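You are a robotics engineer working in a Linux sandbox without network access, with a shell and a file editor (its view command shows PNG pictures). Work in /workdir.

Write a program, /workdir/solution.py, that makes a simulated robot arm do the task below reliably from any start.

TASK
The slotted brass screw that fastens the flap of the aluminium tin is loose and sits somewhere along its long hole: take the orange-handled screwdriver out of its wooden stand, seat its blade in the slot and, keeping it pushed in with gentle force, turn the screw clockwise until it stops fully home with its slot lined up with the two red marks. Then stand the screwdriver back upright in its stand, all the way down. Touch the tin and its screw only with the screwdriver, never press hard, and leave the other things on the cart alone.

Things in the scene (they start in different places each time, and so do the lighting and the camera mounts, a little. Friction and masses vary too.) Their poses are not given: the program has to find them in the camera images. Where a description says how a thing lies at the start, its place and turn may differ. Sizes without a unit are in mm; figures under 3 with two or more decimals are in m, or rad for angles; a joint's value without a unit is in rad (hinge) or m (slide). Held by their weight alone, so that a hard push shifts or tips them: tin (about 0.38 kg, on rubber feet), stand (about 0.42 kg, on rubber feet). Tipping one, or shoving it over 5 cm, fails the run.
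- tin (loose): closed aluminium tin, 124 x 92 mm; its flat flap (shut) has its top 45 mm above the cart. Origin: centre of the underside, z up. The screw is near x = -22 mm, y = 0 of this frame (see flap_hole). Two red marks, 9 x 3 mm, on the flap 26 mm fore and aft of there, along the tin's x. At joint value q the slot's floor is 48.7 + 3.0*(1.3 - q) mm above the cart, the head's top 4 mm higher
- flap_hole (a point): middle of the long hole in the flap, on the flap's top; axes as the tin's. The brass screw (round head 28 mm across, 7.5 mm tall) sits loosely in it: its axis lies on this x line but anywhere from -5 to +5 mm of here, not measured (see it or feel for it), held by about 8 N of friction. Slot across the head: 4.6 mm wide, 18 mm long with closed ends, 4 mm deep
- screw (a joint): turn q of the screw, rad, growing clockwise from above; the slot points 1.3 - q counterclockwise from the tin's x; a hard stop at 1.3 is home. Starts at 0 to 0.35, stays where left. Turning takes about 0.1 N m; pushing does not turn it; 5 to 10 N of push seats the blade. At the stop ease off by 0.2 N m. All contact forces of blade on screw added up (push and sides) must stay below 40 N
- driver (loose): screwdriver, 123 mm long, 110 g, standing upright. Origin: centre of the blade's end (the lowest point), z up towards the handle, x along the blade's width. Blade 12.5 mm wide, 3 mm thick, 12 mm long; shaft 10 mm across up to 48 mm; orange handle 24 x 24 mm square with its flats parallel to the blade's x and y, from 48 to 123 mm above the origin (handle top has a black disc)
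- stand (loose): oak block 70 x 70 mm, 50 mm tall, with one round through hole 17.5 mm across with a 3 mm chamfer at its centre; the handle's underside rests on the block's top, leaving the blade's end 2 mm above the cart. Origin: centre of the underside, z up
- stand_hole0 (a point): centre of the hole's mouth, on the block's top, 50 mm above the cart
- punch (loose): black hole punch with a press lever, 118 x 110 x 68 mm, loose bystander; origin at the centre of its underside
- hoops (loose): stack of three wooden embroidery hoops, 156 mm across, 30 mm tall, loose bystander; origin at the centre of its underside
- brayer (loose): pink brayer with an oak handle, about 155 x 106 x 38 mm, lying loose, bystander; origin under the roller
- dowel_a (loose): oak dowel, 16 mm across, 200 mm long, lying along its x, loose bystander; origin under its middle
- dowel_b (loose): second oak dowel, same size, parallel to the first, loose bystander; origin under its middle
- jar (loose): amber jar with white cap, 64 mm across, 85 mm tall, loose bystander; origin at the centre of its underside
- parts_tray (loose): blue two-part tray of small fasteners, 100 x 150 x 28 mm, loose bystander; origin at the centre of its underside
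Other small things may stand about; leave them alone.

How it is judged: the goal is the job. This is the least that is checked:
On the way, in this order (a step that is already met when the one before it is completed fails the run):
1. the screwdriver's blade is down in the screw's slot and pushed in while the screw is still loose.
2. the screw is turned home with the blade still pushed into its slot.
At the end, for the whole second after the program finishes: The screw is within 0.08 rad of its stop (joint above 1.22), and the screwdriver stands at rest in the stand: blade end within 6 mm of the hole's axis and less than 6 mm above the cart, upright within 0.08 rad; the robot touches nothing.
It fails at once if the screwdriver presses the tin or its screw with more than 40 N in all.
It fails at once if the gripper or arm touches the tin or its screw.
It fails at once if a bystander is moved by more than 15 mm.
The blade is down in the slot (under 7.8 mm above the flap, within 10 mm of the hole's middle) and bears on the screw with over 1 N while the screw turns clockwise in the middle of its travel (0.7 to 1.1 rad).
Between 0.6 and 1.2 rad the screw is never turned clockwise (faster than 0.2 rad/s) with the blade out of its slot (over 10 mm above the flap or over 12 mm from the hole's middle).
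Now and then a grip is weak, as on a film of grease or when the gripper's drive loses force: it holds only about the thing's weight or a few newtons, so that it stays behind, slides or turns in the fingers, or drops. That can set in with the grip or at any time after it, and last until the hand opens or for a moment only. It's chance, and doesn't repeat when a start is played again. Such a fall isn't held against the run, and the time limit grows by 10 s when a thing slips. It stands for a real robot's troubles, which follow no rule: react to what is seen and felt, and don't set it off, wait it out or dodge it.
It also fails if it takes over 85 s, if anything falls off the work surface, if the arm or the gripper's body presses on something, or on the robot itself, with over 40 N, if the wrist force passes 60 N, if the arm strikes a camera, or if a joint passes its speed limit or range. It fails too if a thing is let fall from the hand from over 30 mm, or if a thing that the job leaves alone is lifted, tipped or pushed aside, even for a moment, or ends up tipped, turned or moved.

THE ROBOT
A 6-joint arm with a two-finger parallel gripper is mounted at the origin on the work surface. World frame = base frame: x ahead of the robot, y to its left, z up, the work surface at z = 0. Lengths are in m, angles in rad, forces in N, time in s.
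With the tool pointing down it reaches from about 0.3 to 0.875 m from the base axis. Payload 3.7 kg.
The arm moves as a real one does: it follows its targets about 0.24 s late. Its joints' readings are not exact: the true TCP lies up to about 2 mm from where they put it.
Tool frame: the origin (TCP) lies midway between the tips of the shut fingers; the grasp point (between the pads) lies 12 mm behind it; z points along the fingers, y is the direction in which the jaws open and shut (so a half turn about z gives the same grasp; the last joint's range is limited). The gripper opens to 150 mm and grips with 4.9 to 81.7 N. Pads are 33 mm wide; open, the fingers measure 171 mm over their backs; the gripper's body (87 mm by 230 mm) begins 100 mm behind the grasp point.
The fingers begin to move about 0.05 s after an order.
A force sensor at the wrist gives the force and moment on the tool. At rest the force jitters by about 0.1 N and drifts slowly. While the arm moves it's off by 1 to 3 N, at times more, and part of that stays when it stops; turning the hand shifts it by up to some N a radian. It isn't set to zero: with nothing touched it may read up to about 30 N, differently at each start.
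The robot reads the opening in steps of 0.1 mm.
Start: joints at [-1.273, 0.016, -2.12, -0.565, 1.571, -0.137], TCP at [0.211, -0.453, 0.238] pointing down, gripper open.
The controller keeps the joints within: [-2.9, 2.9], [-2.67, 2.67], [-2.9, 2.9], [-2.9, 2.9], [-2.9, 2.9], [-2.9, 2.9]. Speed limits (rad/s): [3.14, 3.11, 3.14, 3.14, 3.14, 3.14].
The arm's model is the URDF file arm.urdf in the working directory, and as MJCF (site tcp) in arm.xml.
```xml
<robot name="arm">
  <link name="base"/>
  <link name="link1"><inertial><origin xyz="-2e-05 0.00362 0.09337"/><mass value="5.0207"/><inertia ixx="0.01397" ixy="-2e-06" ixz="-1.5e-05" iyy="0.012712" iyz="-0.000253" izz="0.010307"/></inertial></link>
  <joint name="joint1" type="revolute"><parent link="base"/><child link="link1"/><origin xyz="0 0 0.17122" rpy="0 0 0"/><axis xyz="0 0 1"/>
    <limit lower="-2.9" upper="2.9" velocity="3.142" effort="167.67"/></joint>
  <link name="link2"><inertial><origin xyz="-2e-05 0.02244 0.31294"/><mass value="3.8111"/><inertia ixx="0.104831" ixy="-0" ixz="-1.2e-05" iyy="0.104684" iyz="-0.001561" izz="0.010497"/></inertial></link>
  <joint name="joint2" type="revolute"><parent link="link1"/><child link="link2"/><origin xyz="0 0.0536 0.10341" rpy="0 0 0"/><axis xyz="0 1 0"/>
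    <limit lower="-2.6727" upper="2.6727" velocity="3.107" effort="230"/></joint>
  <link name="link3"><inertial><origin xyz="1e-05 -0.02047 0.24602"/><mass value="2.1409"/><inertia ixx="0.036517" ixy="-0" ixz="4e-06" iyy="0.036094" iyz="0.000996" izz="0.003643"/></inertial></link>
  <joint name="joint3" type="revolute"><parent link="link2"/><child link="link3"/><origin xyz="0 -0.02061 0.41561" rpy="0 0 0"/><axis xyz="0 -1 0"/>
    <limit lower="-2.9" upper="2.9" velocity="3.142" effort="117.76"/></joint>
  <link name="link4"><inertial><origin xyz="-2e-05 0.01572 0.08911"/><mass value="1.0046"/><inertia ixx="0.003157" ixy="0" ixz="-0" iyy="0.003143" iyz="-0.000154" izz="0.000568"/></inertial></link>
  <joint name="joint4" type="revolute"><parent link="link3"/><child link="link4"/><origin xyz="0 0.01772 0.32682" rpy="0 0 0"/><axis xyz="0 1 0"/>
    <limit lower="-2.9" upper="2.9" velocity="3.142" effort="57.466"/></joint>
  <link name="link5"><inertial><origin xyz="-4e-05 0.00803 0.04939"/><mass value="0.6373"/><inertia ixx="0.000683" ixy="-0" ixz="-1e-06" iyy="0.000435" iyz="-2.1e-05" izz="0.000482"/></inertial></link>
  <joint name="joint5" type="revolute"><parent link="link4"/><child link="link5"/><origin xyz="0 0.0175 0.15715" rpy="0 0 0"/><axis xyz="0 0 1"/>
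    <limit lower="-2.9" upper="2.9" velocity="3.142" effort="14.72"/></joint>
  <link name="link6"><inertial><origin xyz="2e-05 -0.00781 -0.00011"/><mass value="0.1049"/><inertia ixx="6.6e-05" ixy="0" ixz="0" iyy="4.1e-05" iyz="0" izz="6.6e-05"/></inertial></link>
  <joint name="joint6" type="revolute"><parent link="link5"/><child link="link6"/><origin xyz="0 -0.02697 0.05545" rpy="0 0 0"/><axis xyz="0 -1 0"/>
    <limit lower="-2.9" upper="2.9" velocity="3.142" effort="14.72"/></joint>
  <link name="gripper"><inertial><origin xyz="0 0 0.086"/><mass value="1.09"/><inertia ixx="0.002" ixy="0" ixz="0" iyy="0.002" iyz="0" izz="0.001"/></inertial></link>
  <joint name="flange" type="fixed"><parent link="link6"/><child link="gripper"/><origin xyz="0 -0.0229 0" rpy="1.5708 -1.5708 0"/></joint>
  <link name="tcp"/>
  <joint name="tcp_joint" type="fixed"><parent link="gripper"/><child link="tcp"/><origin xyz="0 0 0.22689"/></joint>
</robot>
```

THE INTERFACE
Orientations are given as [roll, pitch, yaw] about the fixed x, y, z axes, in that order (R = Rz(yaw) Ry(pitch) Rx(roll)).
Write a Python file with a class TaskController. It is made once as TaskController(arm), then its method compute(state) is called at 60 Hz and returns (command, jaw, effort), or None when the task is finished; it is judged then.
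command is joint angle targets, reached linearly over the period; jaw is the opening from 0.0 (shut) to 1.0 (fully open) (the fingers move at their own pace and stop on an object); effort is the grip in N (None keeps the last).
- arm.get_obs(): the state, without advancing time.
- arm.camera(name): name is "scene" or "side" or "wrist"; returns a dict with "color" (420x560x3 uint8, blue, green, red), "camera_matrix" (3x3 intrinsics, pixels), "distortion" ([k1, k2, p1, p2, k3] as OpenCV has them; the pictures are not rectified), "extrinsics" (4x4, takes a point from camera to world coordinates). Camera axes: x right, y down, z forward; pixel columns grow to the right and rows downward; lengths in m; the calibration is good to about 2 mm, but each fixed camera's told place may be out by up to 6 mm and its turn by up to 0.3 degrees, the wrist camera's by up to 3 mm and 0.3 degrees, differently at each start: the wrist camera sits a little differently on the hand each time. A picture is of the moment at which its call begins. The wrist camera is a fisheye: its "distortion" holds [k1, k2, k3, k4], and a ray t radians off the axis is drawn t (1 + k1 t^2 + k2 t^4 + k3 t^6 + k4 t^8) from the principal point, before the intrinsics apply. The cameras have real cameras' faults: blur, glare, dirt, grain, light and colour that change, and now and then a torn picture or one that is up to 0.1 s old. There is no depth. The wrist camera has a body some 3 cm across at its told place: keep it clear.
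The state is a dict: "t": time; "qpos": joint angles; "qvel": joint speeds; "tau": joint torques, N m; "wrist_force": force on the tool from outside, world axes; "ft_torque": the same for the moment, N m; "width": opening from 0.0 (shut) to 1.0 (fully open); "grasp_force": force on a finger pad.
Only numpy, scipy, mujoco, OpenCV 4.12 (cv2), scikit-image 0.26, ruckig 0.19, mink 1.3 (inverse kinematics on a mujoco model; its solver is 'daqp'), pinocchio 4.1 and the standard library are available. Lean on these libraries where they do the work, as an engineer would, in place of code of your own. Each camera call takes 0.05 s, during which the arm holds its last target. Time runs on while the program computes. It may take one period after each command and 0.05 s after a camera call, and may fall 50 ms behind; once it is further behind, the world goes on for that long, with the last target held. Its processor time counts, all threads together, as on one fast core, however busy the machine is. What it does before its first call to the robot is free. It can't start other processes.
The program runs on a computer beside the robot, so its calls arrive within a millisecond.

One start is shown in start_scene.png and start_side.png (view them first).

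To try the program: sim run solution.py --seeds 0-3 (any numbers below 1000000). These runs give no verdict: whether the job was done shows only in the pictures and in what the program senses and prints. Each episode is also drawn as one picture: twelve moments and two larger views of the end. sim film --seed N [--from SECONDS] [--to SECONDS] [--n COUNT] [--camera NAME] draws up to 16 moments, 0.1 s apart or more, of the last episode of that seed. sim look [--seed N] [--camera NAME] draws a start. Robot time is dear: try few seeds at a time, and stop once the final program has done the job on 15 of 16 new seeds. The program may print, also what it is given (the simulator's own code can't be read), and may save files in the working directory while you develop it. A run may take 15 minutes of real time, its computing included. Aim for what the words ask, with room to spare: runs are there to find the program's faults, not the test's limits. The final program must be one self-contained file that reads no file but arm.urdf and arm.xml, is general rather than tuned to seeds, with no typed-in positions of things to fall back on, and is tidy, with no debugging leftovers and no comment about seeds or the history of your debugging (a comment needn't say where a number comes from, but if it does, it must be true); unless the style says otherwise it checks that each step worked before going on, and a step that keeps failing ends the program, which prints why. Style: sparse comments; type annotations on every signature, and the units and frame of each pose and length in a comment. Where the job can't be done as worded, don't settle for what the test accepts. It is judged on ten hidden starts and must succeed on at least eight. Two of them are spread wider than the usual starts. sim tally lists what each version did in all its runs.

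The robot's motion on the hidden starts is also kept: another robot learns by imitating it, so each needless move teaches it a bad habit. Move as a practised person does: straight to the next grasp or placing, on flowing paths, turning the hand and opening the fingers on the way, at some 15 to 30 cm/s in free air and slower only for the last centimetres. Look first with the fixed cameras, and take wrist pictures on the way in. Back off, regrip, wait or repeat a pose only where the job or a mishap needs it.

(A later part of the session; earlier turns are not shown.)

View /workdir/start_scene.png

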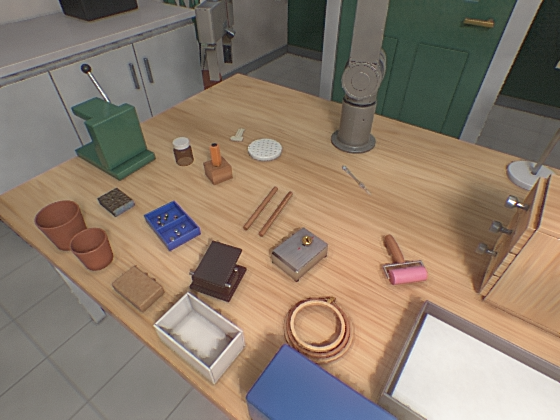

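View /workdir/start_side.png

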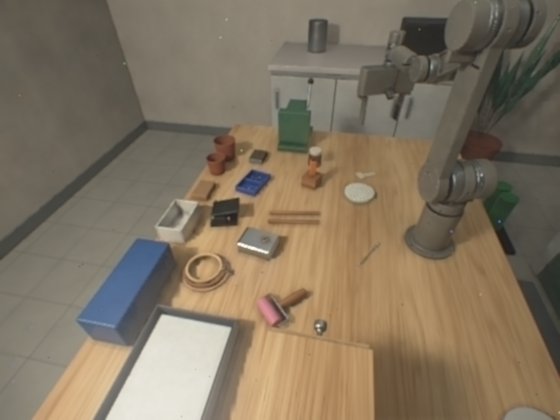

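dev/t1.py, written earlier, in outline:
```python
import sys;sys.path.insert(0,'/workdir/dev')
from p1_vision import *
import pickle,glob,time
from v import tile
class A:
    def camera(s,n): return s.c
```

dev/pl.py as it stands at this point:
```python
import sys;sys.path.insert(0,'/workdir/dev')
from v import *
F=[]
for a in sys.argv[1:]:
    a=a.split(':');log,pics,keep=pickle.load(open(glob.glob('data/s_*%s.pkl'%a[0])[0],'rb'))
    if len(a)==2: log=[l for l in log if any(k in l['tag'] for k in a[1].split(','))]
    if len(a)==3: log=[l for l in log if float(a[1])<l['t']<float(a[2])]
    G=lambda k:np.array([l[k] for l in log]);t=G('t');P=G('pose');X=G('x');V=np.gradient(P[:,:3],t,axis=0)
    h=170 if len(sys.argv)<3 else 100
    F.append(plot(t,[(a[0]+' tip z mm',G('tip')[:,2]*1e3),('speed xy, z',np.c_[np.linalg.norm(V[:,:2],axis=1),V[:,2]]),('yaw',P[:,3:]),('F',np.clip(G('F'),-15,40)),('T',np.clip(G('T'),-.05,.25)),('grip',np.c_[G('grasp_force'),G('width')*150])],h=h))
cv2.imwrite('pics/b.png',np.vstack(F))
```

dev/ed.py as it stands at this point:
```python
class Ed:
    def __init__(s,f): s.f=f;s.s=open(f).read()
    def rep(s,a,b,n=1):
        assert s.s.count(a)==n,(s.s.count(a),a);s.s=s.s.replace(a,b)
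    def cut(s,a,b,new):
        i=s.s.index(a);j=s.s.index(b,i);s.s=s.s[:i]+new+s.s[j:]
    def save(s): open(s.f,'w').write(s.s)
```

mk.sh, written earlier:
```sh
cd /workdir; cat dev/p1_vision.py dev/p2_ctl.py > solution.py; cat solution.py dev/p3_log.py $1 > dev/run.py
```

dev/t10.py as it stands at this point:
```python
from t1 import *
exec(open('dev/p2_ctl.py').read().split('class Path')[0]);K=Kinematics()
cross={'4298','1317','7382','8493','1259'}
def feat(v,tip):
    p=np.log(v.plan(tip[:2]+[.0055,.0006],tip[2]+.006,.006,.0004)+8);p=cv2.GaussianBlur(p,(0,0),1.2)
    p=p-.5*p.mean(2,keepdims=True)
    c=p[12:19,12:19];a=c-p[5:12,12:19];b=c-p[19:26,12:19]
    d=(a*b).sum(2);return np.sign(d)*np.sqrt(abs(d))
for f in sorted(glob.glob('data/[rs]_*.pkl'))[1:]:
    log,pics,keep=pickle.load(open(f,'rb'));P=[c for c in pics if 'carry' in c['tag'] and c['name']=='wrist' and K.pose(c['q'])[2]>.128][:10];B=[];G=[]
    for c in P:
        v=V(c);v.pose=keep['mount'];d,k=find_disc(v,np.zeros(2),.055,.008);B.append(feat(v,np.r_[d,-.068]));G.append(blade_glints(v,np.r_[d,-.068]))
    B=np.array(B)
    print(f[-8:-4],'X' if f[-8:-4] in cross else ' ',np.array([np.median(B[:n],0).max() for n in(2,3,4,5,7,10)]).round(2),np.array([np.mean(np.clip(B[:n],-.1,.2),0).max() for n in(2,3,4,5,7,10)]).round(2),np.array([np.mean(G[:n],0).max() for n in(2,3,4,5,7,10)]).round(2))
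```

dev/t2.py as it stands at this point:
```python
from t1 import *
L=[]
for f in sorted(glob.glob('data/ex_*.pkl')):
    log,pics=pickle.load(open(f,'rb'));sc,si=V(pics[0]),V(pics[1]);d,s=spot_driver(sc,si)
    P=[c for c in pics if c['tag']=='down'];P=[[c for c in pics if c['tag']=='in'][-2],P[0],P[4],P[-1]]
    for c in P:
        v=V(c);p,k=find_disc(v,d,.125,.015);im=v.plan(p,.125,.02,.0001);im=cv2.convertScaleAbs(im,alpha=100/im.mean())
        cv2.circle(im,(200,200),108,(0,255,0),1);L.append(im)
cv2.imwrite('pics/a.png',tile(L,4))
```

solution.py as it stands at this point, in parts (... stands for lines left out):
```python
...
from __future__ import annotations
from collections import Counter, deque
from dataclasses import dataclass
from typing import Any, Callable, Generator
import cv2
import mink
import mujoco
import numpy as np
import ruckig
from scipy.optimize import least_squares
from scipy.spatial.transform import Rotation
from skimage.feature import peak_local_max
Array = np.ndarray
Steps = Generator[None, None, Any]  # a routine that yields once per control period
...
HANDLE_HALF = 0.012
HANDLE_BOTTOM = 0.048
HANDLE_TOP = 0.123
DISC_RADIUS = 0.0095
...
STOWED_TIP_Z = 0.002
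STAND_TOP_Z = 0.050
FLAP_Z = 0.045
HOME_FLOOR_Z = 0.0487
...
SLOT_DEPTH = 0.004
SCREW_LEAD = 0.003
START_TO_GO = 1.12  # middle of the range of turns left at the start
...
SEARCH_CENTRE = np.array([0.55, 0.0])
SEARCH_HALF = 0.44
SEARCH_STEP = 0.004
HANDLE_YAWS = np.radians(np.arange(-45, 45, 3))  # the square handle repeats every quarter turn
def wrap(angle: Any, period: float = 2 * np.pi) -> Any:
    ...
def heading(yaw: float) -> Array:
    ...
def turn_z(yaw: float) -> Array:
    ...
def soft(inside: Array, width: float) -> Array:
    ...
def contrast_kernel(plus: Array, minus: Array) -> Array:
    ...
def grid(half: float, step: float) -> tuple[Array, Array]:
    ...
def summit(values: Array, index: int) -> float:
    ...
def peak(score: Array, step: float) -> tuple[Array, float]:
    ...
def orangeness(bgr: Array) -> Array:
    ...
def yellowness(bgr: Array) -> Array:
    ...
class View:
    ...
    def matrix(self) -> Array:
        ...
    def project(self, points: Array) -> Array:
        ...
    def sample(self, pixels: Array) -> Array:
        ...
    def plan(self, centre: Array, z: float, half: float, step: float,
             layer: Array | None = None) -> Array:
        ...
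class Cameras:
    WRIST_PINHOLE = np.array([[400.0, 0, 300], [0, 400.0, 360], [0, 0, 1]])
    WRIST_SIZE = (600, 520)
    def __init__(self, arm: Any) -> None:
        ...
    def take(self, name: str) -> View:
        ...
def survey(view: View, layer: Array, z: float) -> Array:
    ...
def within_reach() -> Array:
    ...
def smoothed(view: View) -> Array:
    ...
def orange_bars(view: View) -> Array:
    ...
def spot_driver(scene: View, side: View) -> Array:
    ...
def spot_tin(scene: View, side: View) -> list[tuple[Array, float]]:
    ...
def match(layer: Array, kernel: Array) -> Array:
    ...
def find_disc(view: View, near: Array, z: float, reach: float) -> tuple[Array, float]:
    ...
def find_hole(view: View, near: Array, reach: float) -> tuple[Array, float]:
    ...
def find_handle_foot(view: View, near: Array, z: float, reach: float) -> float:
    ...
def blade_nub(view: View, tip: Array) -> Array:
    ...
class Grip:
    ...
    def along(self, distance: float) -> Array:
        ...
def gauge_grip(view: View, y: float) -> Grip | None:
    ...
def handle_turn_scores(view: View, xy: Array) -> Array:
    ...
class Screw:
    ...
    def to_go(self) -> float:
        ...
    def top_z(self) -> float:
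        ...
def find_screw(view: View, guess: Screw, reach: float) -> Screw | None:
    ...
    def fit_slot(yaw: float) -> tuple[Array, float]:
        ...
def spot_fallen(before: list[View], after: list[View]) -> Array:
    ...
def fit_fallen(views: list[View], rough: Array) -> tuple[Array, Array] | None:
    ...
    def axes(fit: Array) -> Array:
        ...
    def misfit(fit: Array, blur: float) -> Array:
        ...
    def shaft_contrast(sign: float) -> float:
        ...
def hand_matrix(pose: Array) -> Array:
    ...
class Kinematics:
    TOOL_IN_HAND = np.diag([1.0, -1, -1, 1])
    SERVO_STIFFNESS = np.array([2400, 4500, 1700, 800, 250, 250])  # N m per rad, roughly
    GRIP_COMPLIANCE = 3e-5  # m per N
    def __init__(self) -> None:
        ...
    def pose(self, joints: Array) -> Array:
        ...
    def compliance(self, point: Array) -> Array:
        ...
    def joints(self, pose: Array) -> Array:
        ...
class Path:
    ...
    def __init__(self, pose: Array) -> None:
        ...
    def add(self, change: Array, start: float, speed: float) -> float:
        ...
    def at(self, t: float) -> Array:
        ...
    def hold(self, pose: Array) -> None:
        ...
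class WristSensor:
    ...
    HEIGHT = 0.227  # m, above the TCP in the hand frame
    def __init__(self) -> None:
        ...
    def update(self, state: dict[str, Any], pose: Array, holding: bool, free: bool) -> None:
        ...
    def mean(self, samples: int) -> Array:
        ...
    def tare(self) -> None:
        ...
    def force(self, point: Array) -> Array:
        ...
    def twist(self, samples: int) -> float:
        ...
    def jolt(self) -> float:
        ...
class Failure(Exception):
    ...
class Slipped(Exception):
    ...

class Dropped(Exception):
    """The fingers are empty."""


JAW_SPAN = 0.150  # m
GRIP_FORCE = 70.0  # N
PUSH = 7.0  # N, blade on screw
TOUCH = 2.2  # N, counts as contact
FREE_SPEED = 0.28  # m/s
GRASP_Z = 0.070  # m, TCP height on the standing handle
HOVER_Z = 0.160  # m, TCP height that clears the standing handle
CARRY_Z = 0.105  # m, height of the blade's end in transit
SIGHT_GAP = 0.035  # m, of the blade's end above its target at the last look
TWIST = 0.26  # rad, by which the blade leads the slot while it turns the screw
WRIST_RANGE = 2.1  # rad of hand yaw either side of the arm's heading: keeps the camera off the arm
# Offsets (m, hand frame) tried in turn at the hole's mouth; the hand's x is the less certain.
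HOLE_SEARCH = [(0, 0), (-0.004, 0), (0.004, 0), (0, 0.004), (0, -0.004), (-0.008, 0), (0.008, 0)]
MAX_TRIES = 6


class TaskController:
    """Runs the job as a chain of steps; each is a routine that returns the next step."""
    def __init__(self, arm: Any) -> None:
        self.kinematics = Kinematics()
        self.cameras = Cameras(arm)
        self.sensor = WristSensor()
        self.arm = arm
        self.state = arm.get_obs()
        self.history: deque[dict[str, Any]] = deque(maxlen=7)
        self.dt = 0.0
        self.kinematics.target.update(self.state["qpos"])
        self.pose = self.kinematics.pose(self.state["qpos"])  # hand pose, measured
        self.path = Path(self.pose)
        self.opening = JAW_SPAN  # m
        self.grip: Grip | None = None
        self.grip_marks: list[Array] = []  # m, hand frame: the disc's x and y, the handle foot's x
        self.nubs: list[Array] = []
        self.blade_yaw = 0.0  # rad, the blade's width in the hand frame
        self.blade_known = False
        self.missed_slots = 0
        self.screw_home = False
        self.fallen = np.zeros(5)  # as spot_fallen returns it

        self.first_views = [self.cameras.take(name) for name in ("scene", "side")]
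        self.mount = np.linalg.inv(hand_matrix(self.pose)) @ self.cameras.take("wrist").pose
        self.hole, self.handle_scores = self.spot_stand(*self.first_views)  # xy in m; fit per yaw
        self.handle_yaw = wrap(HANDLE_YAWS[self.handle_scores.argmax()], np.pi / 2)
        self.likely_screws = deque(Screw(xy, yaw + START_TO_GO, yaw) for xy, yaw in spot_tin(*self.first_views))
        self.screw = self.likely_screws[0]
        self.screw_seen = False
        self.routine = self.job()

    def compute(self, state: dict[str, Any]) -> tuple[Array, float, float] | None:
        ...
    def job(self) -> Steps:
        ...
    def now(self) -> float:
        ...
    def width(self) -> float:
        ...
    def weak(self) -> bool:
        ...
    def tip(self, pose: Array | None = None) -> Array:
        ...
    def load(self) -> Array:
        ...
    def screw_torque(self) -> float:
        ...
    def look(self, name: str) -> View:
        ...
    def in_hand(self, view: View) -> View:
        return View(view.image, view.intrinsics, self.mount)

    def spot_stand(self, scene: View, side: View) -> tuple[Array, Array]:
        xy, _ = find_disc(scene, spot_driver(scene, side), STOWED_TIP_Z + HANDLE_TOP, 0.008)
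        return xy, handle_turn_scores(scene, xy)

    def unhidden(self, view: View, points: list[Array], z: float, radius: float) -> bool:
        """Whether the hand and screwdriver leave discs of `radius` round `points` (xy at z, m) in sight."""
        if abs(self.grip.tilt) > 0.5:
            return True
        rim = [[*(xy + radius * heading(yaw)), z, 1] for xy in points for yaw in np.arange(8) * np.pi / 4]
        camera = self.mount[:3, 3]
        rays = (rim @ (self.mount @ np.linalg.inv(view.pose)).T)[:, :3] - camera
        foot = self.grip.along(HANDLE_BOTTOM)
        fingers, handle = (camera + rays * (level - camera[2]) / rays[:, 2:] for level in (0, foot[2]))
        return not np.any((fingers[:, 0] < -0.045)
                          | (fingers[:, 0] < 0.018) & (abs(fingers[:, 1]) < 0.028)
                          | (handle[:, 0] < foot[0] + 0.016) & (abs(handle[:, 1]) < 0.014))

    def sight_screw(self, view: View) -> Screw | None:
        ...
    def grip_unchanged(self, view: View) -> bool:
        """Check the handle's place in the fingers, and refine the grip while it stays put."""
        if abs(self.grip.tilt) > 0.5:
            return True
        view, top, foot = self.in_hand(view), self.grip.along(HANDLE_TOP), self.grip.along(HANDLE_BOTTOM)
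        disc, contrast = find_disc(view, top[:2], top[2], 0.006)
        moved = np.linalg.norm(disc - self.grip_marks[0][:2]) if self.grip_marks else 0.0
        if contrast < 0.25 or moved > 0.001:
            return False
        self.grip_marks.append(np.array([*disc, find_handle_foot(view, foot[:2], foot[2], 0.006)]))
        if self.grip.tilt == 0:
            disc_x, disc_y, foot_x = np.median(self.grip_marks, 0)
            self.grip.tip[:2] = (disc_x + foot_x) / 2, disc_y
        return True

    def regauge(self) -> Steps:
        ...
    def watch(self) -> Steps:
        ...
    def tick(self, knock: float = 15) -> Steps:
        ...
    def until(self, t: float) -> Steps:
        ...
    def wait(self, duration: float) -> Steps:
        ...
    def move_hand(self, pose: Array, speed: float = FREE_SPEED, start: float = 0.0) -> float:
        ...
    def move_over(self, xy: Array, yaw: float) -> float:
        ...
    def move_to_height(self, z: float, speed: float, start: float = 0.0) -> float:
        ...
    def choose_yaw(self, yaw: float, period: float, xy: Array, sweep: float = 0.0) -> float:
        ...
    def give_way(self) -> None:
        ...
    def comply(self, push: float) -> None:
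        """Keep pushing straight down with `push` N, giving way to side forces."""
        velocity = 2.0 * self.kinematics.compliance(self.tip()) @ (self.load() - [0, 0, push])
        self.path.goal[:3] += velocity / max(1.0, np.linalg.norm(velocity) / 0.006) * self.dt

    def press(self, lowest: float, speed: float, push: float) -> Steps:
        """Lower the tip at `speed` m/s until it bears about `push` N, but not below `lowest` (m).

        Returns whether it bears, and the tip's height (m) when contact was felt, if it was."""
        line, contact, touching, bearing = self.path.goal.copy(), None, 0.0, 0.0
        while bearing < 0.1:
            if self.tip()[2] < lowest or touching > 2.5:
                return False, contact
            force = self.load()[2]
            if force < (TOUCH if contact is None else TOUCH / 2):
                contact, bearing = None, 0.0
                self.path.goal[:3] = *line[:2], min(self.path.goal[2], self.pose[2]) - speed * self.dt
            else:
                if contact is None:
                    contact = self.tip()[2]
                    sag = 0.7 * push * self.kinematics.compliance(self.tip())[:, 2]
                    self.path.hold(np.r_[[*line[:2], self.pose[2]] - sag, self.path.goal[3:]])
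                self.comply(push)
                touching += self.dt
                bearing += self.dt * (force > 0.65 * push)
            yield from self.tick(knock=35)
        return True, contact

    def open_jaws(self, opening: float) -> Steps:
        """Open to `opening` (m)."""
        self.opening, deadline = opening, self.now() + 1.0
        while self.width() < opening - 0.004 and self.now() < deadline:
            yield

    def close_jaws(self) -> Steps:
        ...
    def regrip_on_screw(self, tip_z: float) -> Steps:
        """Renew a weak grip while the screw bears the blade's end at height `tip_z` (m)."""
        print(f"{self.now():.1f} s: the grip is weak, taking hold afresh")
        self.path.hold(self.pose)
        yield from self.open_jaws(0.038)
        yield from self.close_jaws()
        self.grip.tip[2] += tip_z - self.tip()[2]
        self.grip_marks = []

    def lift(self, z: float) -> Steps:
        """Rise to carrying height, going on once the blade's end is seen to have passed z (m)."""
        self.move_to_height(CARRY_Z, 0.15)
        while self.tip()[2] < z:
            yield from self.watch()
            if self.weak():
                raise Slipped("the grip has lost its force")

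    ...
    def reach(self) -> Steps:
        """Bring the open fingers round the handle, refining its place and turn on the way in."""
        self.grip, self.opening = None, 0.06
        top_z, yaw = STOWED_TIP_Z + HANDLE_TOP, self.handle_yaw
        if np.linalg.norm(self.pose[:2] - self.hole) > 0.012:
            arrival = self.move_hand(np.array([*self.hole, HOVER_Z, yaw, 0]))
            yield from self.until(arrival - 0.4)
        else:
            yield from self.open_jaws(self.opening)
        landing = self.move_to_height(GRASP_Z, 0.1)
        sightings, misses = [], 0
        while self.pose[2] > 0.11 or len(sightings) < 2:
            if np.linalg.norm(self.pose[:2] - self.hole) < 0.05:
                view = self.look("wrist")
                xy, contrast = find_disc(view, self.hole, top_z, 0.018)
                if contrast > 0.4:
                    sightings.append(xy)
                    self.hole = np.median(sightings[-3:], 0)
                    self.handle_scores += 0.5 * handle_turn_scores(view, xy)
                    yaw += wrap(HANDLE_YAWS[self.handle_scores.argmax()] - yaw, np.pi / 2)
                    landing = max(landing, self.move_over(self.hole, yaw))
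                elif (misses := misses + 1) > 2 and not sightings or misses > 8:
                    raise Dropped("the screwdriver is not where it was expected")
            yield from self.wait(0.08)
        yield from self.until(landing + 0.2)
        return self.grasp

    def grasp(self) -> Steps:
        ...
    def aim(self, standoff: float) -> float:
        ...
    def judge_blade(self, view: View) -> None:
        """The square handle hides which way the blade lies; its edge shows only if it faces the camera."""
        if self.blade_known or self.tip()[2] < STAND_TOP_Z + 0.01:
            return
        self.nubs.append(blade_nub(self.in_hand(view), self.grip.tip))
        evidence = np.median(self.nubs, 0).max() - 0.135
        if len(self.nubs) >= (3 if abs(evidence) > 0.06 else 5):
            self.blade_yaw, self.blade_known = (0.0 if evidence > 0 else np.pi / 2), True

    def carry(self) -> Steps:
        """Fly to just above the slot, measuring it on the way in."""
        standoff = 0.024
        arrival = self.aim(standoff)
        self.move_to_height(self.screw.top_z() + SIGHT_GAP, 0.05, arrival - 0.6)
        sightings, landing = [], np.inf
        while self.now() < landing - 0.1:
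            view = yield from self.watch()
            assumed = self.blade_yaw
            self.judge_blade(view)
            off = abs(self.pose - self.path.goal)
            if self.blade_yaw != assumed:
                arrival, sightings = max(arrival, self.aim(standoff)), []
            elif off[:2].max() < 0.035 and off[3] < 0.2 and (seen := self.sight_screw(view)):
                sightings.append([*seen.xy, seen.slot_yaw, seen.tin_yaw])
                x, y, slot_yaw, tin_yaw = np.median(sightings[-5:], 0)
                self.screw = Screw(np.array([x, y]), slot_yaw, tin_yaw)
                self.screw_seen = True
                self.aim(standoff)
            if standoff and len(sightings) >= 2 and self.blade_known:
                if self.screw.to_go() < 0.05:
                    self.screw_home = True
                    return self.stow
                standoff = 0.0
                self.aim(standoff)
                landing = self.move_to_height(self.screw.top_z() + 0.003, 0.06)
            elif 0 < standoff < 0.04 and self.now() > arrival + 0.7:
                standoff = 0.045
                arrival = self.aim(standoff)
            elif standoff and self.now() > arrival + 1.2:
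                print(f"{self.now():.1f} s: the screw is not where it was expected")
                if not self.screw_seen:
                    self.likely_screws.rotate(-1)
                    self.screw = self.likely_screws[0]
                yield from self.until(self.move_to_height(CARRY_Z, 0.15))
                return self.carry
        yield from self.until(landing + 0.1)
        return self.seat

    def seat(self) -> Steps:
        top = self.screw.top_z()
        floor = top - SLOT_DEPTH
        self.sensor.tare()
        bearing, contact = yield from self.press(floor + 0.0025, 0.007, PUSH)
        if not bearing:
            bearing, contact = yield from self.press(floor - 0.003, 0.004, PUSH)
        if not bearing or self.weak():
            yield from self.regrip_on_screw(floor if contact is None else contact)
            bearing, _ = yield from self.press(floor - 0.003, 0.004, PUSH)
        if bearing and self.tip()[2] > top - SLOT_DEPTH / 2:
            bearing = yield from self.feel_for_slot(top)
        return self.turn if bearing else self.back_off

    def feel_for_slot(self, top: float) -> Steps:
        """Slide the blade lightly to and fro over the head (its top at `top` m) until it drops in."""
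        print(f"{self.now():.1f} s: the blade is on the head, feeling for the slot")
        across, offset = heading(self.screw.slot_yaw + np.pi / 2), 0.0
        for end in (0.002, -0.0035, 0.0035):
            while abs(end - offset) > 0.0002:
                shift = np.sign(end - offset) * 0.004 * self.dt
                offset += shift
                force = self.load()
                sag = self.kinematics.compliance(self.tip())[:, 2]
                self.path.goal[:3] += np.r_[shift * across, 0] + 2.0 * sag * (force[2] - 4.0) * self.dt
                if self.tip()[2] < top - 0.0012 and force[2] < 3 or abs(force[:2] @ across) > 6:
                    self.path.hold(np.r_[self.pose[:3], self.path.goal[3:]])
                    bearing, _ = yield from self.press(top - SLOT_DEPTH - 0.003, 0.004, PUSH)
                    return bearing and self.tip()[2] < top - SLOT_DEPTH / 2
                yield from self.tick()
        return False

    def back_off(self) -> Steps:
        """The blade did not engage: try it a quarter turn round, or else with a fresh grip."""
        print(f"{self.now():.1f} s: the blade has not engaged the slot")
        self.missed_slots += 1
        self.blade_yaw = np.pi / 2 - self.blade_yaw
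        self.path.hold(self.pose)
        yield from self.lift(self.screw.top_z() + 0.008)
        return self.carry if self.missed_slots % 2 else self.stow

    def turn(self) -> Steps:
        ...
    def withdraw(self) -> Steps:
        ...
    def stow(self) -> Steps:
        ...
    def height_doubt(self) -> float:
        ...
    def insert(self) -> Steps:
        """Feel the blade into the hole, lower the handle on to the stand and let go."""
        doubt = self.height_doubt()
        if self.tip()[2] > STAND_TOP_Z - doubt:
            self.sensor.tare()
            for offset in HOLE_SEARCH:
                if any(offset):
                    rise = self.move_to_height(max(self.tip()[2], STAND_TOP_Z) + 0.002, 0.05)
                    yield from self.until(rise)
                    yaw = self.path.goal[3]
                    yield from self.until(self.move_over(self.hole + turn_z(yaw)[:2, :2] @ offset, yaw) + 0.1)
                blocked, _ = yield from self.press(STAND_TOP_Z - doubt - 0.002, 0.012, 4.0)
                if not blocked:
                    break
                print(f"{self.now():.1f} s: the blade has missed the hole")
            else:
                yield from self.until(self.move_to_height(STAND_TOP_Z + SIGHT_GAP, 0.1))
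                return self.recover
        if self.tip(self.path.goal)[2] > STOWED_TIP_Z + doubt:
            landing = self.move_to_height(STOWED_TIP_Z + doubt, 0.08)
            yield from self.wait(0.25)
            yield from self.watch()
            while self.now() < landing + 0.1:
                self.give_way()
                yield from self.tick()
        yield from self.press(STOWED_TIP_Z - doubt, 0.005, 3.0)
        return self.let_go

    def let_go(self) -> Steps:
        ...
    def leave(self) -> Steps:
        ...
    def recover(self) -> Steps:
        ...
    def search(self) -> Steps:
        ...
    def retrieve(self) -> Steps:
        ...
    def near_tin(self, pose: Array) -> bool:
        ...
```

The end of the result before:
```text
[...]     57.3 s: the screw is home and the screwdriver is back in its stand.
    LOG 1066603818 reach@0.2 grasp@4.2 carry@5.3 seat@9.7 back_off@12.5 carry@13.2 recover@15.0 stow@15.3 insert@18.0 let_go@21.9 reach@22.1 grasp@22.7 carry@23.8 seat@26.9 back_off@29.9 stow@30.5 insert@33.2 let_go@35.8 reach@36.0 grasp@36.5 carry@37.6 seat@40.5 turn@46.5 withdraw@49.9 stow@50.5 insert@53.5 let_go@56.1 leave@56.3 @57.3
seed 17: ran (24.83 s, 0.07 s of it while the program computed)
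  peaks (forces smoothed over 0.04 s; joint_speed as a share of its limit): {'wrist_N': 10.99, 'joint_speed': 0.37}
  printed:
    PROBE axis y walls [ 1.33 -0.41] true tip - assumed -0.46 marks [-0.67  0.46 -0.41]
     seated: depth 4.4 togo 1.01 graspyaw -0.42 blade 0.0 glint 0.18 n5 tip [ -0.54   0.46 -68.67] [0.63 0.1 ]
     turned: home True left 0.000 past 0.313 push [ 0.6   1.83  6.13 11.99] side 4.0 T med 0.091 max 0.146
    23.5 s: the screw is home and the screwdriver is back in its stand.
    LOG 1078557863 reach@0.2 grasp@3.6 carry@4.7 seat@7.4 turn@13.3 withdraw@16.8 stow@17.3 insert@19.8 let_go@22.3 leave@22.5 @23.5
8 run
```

```bash
cd /workdir; cat > dev/t10.py <<'E'
from t1 import *
exec(open('dev/p2_ctl.py').read().split('class Path')[0]);K=Kinematics();L=[]
for f in sorted(glob.glob('data/[rs]_*.pkl'))[1:]:
    log,pics,keep=pickle.load(open(f,'rb'));P=[c for c in pics if 'carry' in c['tag'] and c['name']=='wrist' and K.pose(c['q'])[2]>.128]
    P=[c for c in P if np.linalg.norm(K.pose(c['q'])[:2]-keep['hole'])>.02][:12];B=[]
    for c in P:
        v=V(c);v.pose=keep['mount'];d,k=find_disc(v,np.zeros(2),.055,.008);B.append(blade_nub(v,np.r_[d,-.068]))
        if 's_' in f:
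            im=v.plan(d+[.0055,.0006],-.062,.012,.0002);im=cv2.convertScaleAbs(im,alpha=110/im.mean());cv2.putText(im,f[-8:-4],(0,10),0,.35,(0,255,0));L.append(im)
    B=np.array(B)
    print(f[-8:-4],round(keep.get('blade_yaw',keep.get('blade')),1),np.array([np.median(B[:n],0).max() for n in(2,3,4,5,7,9,12)]).round(2),np.array([np.mean(np.clip(B[:n],-.05,.2),0).max() for n in(2,3,4,5,7,9,12)]).round(2))
cv2.imwrite('pics/a.png',tile(L,12))
E
python3 dev/t10.py; python3 dev/pl.py 3818:9:31 7863:12:18
```

View /workdir/pics/a.png

View /workdir/pics/b.png

```text
8462 0.0 [0.16 0.18 0.21 0.18 0.17 0.17 0.17] [0.16 0.18 0.18 0.16 0.16 0.17 0.17]
4298 1.6 [0.16 0.1  0.06 0.05 0.09 0.09 0.08] [0.15 0.08 0.07 0.04 0.06 0.08 0.07]
4534 0.0 [0.14 0.14 0.14 0.14 0.18 0.35 0.35] [0.14 0.14 0.14 0.15 0.17 0.17 0.17]
0557 1.6 [0.2  0.24 0.2  0.18 0.13 0.13 0.13] [0.19 0.19 0.15 0.14 0.14 0.14 0.14]
3874 0.0 [0.26 0.28 0.27 0.28 0.44 0.47 0.47] [0.2 0.2 0.2 0.2 0.2 0.2 0.2]
7945 0.0 [0.15 0.17 0.15 0.17 0.15 0.14 0.12] [0.15 0.16 0.15 0.16 0.16 0.12 0.1 ]
3398 0.0 [0.2  0.23 0.2  0.23 0.23 0.22 0.26] [0.19 0.19 0.18 0.18 0.18 0.18 0.18]
1317 0.0 [0.03 0.05 0.05 0.05 0.05 0.05 0.05] [0.03 0.03 0.04 0.03 0.03 0.02 0.03]
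7382 1.6 [0.02 0.04 0.01 0.03 0.03 0.03 0.03] [0.02 0.02 0.01 0.01 0.01 0.02 0.02]
4915 0.0 [0.34 0.29 0.29 0.28 0.24 0.24 0.23] [0.2  0.2  0.2  0.2  0.2  0.2  0.16]
8756 1.6 [0.12 0.11 0.08 0.08 0.07 0.06 0.05] [0.12 0.09 0.08 0.08 0.06 0.06 0.05]
9377 1.6 [0.03 0.04 0.04 0.04 0.05 0.04 0.04] [0.03 0.02 0.03 0.04 0.04 0.03 0.03]
7341 1.6 [0.03 0.03 0.04 0.04 0.03 0.03 0.04] [0.03 0.03 0.04 0.04 0.02 0.02 0.03]
3641 1.6 [0.08 0.07 0.06 0.05 0.05 0.05 0.05] [0.08 0.07 0.06 0.06 0.06 0.04 0.05]
0981 0.0 [0.23 0.21 0.2  0.21 0.24 0.25 0.25] [0.2  0.2  0.2  0.2  0.2  0.2  0.19]
3818 1.6 [0.04 0.04 0.04 0.03 0.04 0.04 0.06] [0.04 0.04 0.04 0.03 0.04 0.05 0.06]
7863 0.0 [0.34 0.36 0.34 0.32 0.33 0.32 0.28] [0.2  0.2  0.19 0.19 0.2  0.2  0.19]
```

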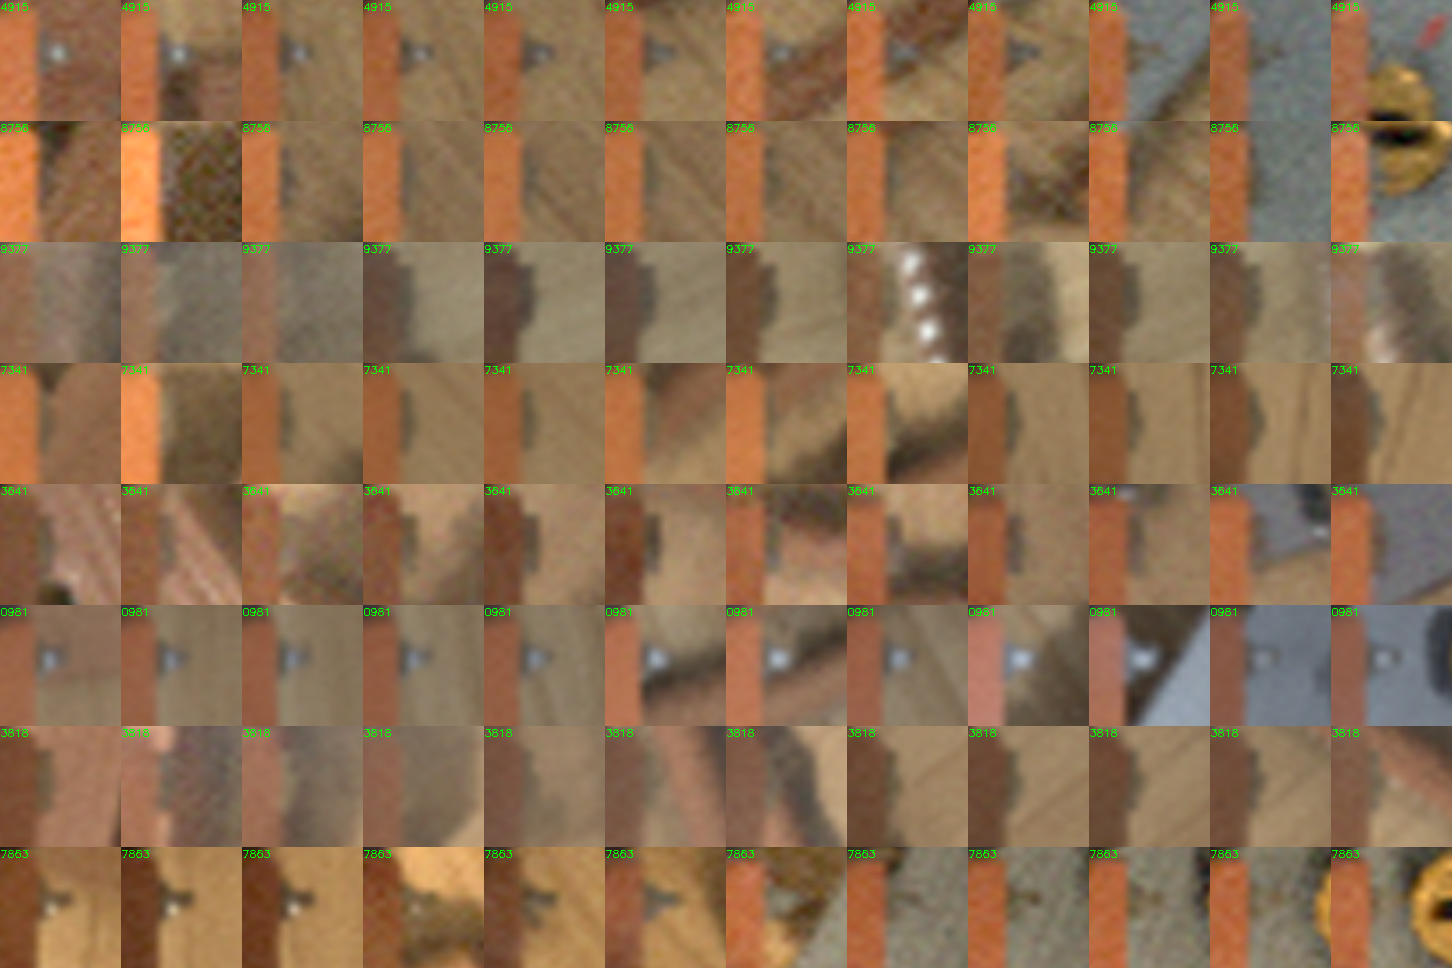

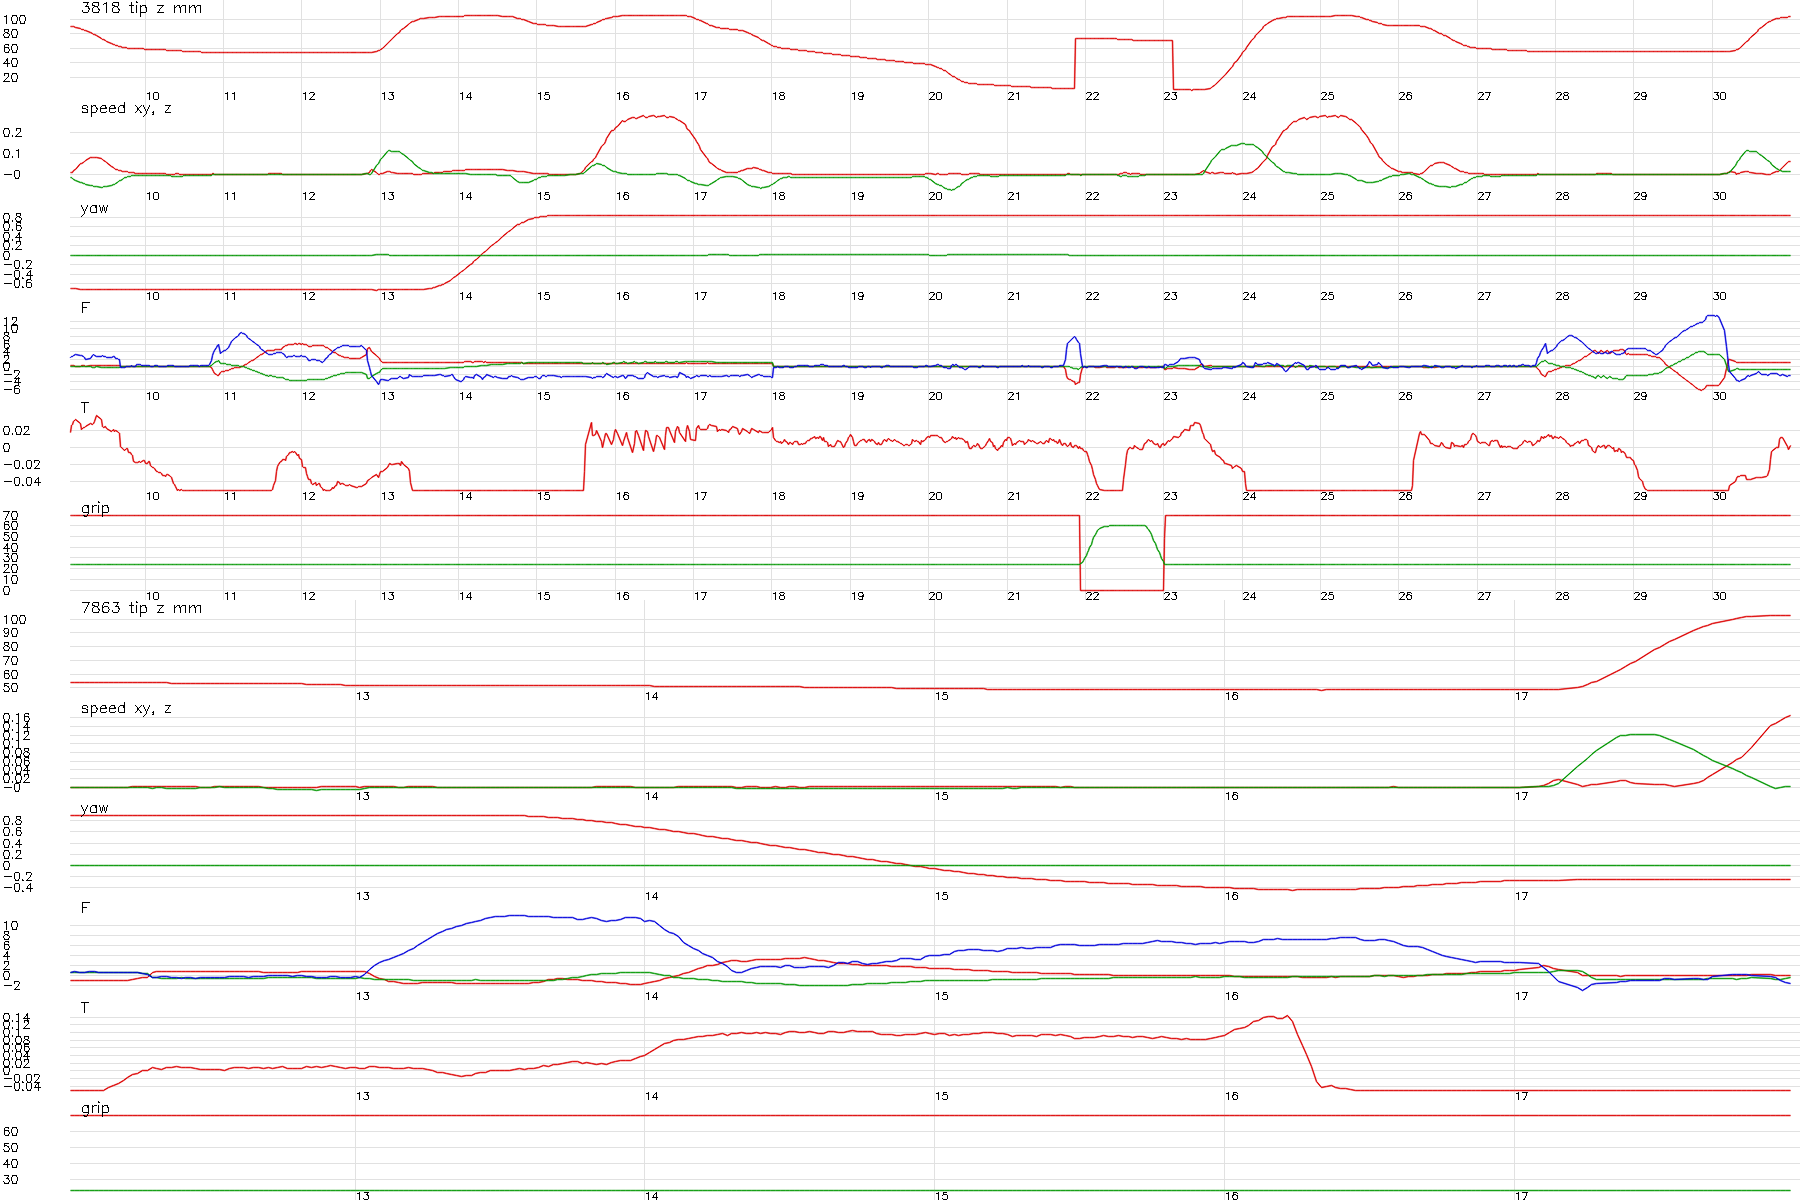

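```bash
cd /workdir; cat > dev/t11.py <<'E'
from t1 import *
L=[]
for f in sorted(glob.glob('data/s_*.pkl')):
    log,pics,keep=pickle.load(open(f,'rb'));P=[c for c in pics if c['tag'].split('/')[0] in('grasp','carry','stow','withdraw','back_off','insert','recover')];R=[]
    for c in P:
        v=V(c);v.pose=keep['mount'];d,k=find_disc(v,np.zeros(2),.055,.008);R.append([c['t'],*d*1e3,k,find_handle_foot(v,d,-.02,.008)*1e3])
        if f.endswith('3818.pkl') and 13.8<c['t']<15.5:
            im=v.plan(d,.055,.02,.0002);im=cv2.convertScaleAbs(im,alpha=90/im.mean());cv2.circle(im,(100,100),47,(0,255,0));L.append(im);print(np.array(R[-1]).round(2))
    R=np.array(R);m=np.median(R,0);print(f[-8:-4],'range x',(np.percentile(R[:,1],[0,100])-m[1]).round(2),'y',(np.percentile(R[:,2],[0,100])-m[2]).round(2),'min k %.2f'%R[:,3].min(),'foot',(np.percentile(R[:,4],[0,100])-m[4]).round(2))
cv2.imwrite('pics/a.png',tile(L,7))
E
python3 dev/t11.py
```

View /workdir/pics/a.png

```text
4915 range x [-0.28  0.12] y [-0.31  0.12] min k 0.81 foot [-0.22  0.46]
8756 range x [-0.27  0.18] y [-0.12  0.18] min k 0.96 foot [-0.67  0.71]
9377 range x [-0.21  0.12] y [-0.05  0.16] min k 0.73 foot [-0.31  0.9 ]
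7341 range x [-0.36  0.09] y [-0.1   0.13] min k 0.85 foot [-0.39  5.05]
3641 range x [-0.22  0.25] y [-0.2   0.22] min k 0.74 foot [-0.31  1.28]
0981 range x [-0.24  0.19] y [-0.1   0.15] min k 1.16 foot [-0.5   0.36]
[13.82  1.02  0.02  0.82  0.8 ]
[13.96  1.07  0.01  0.94  0.9 ]
[14.09  1.1  -0.01  1.14  0.94]
[14.22  1.11 -0.03  1.14  1.06]
[14.36  1.12 -0.    0.95  1.24]
[14.49  1.16 -0.06  0.99  1.27]
[14.56  1.12  0.02  0.98  1.27]
[14.69  1.12  0.03  1.05  1.31]
[14.82  1.2  -0.07  1.19  1.35]
[14.89  1.21 -0.05  1.28  1.36]
[15.21  1.22 -0.11  1.01  1.34]
[15.36  1.2  -0.09  1.44  1.36]
[15.49  1.21 -0.1   1.46  1.38]
3818 range x [-0.52  1.26] y [-0.35  0.22] min k 0.54 foot [-0.88  1.77]
7863 range x [-0.2   0.09] y [-0.15  0.14] min k 1.17 foot [-0.31  0.31]
```

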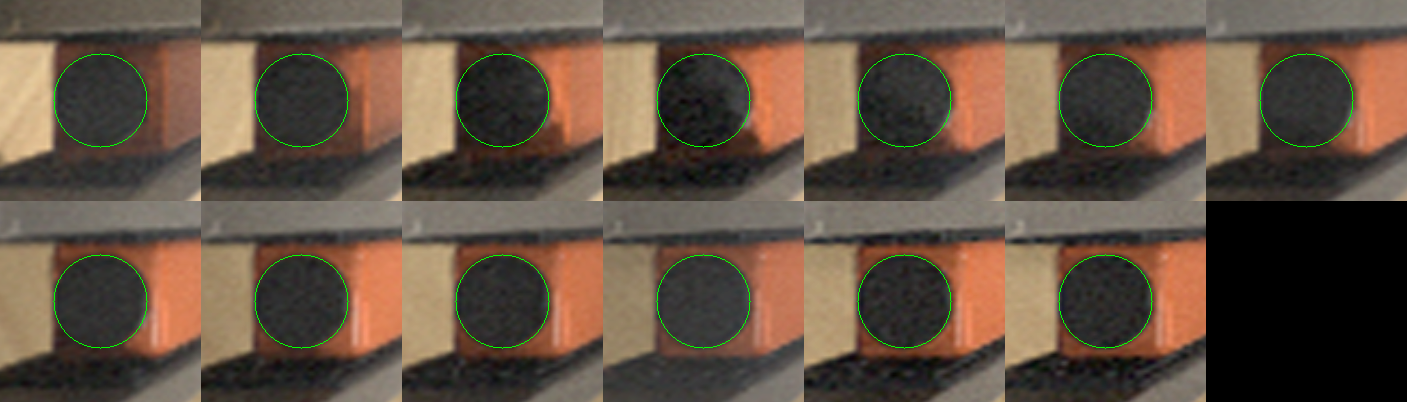

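```bash
cd /workdir; python3 - <<'E'
import sys;sys.path.insert(0,'dev')
from ed import Ed
e=Ed('dev/p2_ctl.py')
e.cut("        if self.blade_known or","    def carry",'''        if self.blade_known or np.linalg.norm(self.tip()[:2] - self.hole) < 0.02:
            return
        self.nubs.append(blade_nub(self.in_hand(view), self.grip.tip))
        evidence = np.median(self.nubs, 0).max() - 0.11
        if len(self.nubs) >= (3 if abs(evidence) > 0.065 else 6):
            self.blade_yaw, self.blade_known = (0.0 if evidence > 0 else np.pi / 2), True

''')
e.rep("self.grip.tip[:2] = (disc_x + foot_x) / 2, disc_y","self.grip.tip[:2] = TIP_BIAS + [(disc_x + foot_x) / 2, disc_y]")
e.rep("WRIST_RANGE =","""TIP_BIAS = np.array([0.0006, -0.0005])  # m, hand frame: true blade's end less the one sighted
USUAL_BLADE_YAW = -0.25  # rad, picks which pair of the handle's flats to grip
WRIST_RANGE =""")
e.rep("self.handle_yaw = wrap(HANDLE_YAWS[self.handle_scores.argmax()], np.pi / 2)","self.handle_yaw = self.fitted_yaw(USUAL_BLADE_YAW)")
e.rep("yaw += wrap(HANDLE_YAWS[self.handle_scores.argmax()] - yaw, np.pi / 2)","yaw = self.fitted_yaw(yaw)")
e.rep("    def unhidden",'''    def fitted_yaw(self, near: float) -> float:
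        """The hand yaw closest to `near` that meets the standing handle's flats."""
        return near + wrap(HANDLE_YAWS[self.handle_scores.argmax()] - near, np.pi / 2)

    def unhidden''')
e.rep("sag = 0.7 * push","sag = 0.4 * push");e.rep("PUSH = 7.0","PUSH = 6.5")
e.cut('''        """Keep pushing straight''',"        self.path.goal[:3] += velocity",'''        """Keep pushing straight down with `push` N or a little more, giving way to side forces."""
        force = self.load()
        wanted = [0, 0, np.clip(force[2], push, push + 2)]
        velocity = 2.0 * self.kinematics.compliance(self.tip()) @ (force - wanted)
''')
e.rep('''        self.move_to_height(CARRY_Z, 0.15)
        while self.tip()[2] < z:''','''        self.grip_marks = []
        self.move_to_height(CARRY_Z, 0.15)
        while self.tip()[2] < z:''')
e.rep("    def open_jaws",'''    def hop(self, xy: Array, z: float) -> Steps:
        """Lift the blade's end clear of a surface at height z and shift it over xy; in m."""
        yaw = self.path.goal[3]
        self.path.hold(self.pose)
        yield from self.until(self.move_to_height(max(self.tip()[2], z) + 0.0015, 0.05))
        yield from self.until(self.move_over(xy, yaw) + 0.1)

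    def open_jaws''')
e.cut("    def seat(","    def back_off",'''    def seat(self) -> Steps:
        """Press the blade into the slot; if it lands on the head, try a little to either side."""
        top = self.screw.top_z()
        floor = top - SLOT_DEPTH
        across = heading(self.screw.slot_yaw + np.pi / 2)
        self.sensor.tare()
        for offset in SLOT_SEARCH[:5 if self.missed_slots > 1 else 3]:
            if offset:
                print(f"{self.now():.1f} s: the blade is on the head, feeling for the slot")
                yield from self.hop(self.screw.xy + offset * across, top)
            bearing, contact = yield from self.press(floor + 0.0025, 0.007, PUSH)
            if not bearing:
                bearing, contact = yield from self.press(floor - 0.003, 0.004, PUSH)
            if not bearing or self.weak():
                yield from self.regrip_on_screw(floor if contact is None else contact)
                bearing, _ = yield from self.press(floor - 0.003, 0.004, PUSH)
            if not bearing:
                break
            if self.tip()[2] < top - SLOT_DEPTH / 2:
                return self.turn
        return self.back_off

''')
e.cut("                    rise = self","                blocked, _",'''                    print(f"{self.now():.1f} s: the blade is on the stand, feeling for the hole")
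                    yield from self.hop(self.hole + turn_z(self.pose[3])[:2, :2] @ offset, STAND_TOP_Z)
''')
e.rep('''                print(f"{self.now():.1f} s: the blade has missed the hole")\n''','')
e.rep("# Offsets (m, hand frame) tried","SLOT_SEARCH = [0, 0.0011, -0.0011, 0.0022, -0.0022]  # m, offsets tried in turn across the slot\n# Offsets (m, hand frame) tried")
e.save()
E
rm data/s_* data/r_*; sh dev/mk.sh; sim run dev/run.py --seeds 1,12,16,18-22 | grep -v drawn
```

```text
seed 1: ran (22.92 s, 0.06 s of it while the program computed)
  peaks (forces smoothed over 0.04 s; joint_speed as a share of its limit): {'wrist_N': 13.03, 'joint_speed': 0.53}
  printed:
     seated: depth 3.6 togo 1.19 graspyaw -0.05 blade 0.0 glint 0.30 n3 tip [  0.16   1.47 -68.66] [ 0.43 -0.11]
     turned: home True left 0.000 past 0.274 push [ 7.45  8.62 10.37 13.92] side 4.7 T med 0.081 max 0.131
    21.6 s: the screw is home and the screwdriver is back in its stand.
    LOG 1244429572 reach@0.2 grasp@4.9 carry@5.9 seat@9.3 turn@10.7 withdraw@14.2 stow@14.7 insert@17.8 let_go@20.4 leave@20.6 @21.6
seed 12: ran (31.23 s, 0.12 s of it while the program computed)
  peaks (forces smoothed over 0.04 s; joint_speed as a share of its limit): {'wrist_N': 9.92, 'joint_speed': 0.62}
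  printed:
    5.5 s, grasp: the grip has lost its force
    14.6 s: the grip is weak, taking hold afresh
     seated: depth 3.8 togo 1.15 graspyaw -0.94 blade 0.0 glint 0.42 n3 tip [  1.17  -0.44 -66.2 ] [ 0.43 -0.08]
    16.4 s: the grip is weak, taking hold afresh
     turned: home False left 0.000 past 0.380 push [-1.7  -0.67  6.06  8.9 ] side 3.6 T med 0.080 max 0.136
    29.9 s: the screw is home and the screwdriver is back in its stand.
    LOG 1244557493 reach@0.2 grasp@4.9 let_go@5.5 reach@5.7 grasp@6.3 carry@7.3 seat@10.8 turn@15.4 withdraw@20.3 carry@20.8 stow@23.1 insert@26.1 let_go@28.6 leave@28.8 @29.8
seed 16: ran (22.11 s, 0.06 s of it while the program computed)
  peaks (forces smoothed over 0.04 s; joint_speed as a share of its limit): {'wrist_N': 13.41, 'joint_speed': 0.63}
  printed:
     seated: depth 4.1 togo 0.96 graspyaw -0.52 blade 0.0 glint 0.25 n3 tip [  0.32  -0.14 -68.66] [ 0.5  -0.25]
     turned: home True left 0.000 past 0.299 push [ 5.81  6.12  6.92 14.57] side 5.1 T med 0.088 max 0.141
    20.8 s: the screw is home and the screwdriver is back in its stand.
    LOG 1244608314 reach@0.2 grasp@4.2 carry@5.3 seat@9.0 turn@10.5 withdraw@13.8 stow@14.3 insert@17.0 let_go@19.6 leave@19.8 @20.8
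seed 18: ran (25.42 s, 0.11 s of it while the program computed)
  peaks (forces smoothed over 0.04 s; joint_speed as a share of its limit): {'wrist_N': 12.31, 'joint_speed': 0.57}
  printed:
    10.8 s: the blade is on the head, feeling for the slot
     seated: depth 4.2 togo 0.98 graspyaw -0.94 blade 1.6 glint 0.04 n3 tip [  0.04  -1.22 -68.7 ] [ 0.51 -0.2 ]
     turned: home True left 0.000 past 0.339 push [0.73 1.95 3.77 9.2 ] side 5.6 T med 0.077 max 0.140
    24.1 s: the screw is home and the screwdriver is back in its stand.
    LOG 1246681773 reach@0.2 grasp@4.6 carry@5.7 seat@9.9 turn@12.7 withdraw@16.3 stow@16.9 insert@20.3 let_go@22.8 leave@23.0 @24.0
seed 19: ran (23.36 s, 0.07 s of it while the program computed)
  peaks (forces smoothed over 0.04 s; joint_speed as a share of its limit): {'wrist_N': 10.36, 'joint_speed': 0.41}
  printed:
     seated: depth 3.9 togo 1.03 graspyaw -0.16 blade 0.0 glint 0.32 n3 tip [  0.25   0.94 -68.65] [ 0.5  -0.22]
     turned: home True left 0.000 past 0.299 push [ 3.84  4.8   6.44 11.16] side 2.9 T med 0.090 max 0.145
    22.1 s: the screw is home and the screwdriver is back in its stand.
    LOG 1291148534 reach@0.2 grasp@4.6 carry@5.7 seat@9.8 turn@11.2 withdraw@14.7 stow@15.1 insert@18.3 let_go@20.8 leave@21.0 @22.0
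seed 20: ran (21.41 s, 0.07 s of it while the program computed)
  peaks (forces smoothed over 0.04 s; joint_speed as a share of its limit): {'wrist_N': 8.85, 'joint_speed': 0.67}
  printed:
     seated: depth 4.2 togo 1.29 graspyaw -0.31 blade 0.0 glint 0.29 n3 tip [  0.19  -0.78 -68.7 ] [ 0.46 -0.2 ]
     turned: home True left 0.000 past 0.307 push [2.8  3.6  6.16 8.75] side 3.2 T med 0.092 max 0.152
    20.1 s: the screw is home and the screwdriver is back in its stand.
    LOG 1291676047 reach@0.2 grasp@4.0 carry@5.1 seat@8.0 turn@9.5 withdraw@13.4 stow@13.9 insert@16.3 let_go@18.9 leave@19.1 @20.1
seed 21: ran (22.77 s, 0.07 s of it while the program computed)
  peaks (forces smoothed over 0.04 s; joint_speed as a share of its limit): {'wrist_N': 9.57, 'joint_speed': 0.54}
  printed:
    10.3 s: the grip is weak, taking hold afresh
     seated: depth 3.9 togo 1.00 graspyaw -0.84 blade 1.6 glint 0.04 n3 tip [  0.06  -1.   -68.07] [0.43 0.21]
     turned: home True left 0.000 past 0.317 push [2.37 2.9  5.09 8.23] side 4.6 T med 0.091 max 0.149
    21.5 s: the screw is home and the screwdriver is back in its stand.
    LOG 1303111664 reach@0.2 grasp@4.0 carry@5.1 seat@8.9 turn@11.1 withdraw@14.6 stow@15.1 insert@17.7 let_go@20.2 leave@20.4 @21.4
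seed 22: ran (22.36 s, 0.07 s of it while the program computed)
  peaks (forces smoothed over 0.04 s; joint_speed as a share of its limit): {'wrist_N': 9.15, 'joint_speed': 0.36}
  printed:
     seated: depth 4.2 togo 1.23 graspyaw 0.58 blade 0.0 glint 0.32 n3 tip [  0.23  -1.47 -68.67] [ 0.61 -0.13]
     turned: home True left 0.000 past 0.306 push [ 2.08  2.96  7.21 10.3 ] side 4.0 T med 0.082 max 0.140
    21.1 s: the screw is home and the screwdriver is back in its stand.
    LOG 1315616802 reach@0.2 grasp@4.6 carry@5.7 seat@8.8 turn@10.3 withdraw@14.1 stow@14.5 insert@17.3 let_go@19.8 leave@20.0 @21.0
8 run
```

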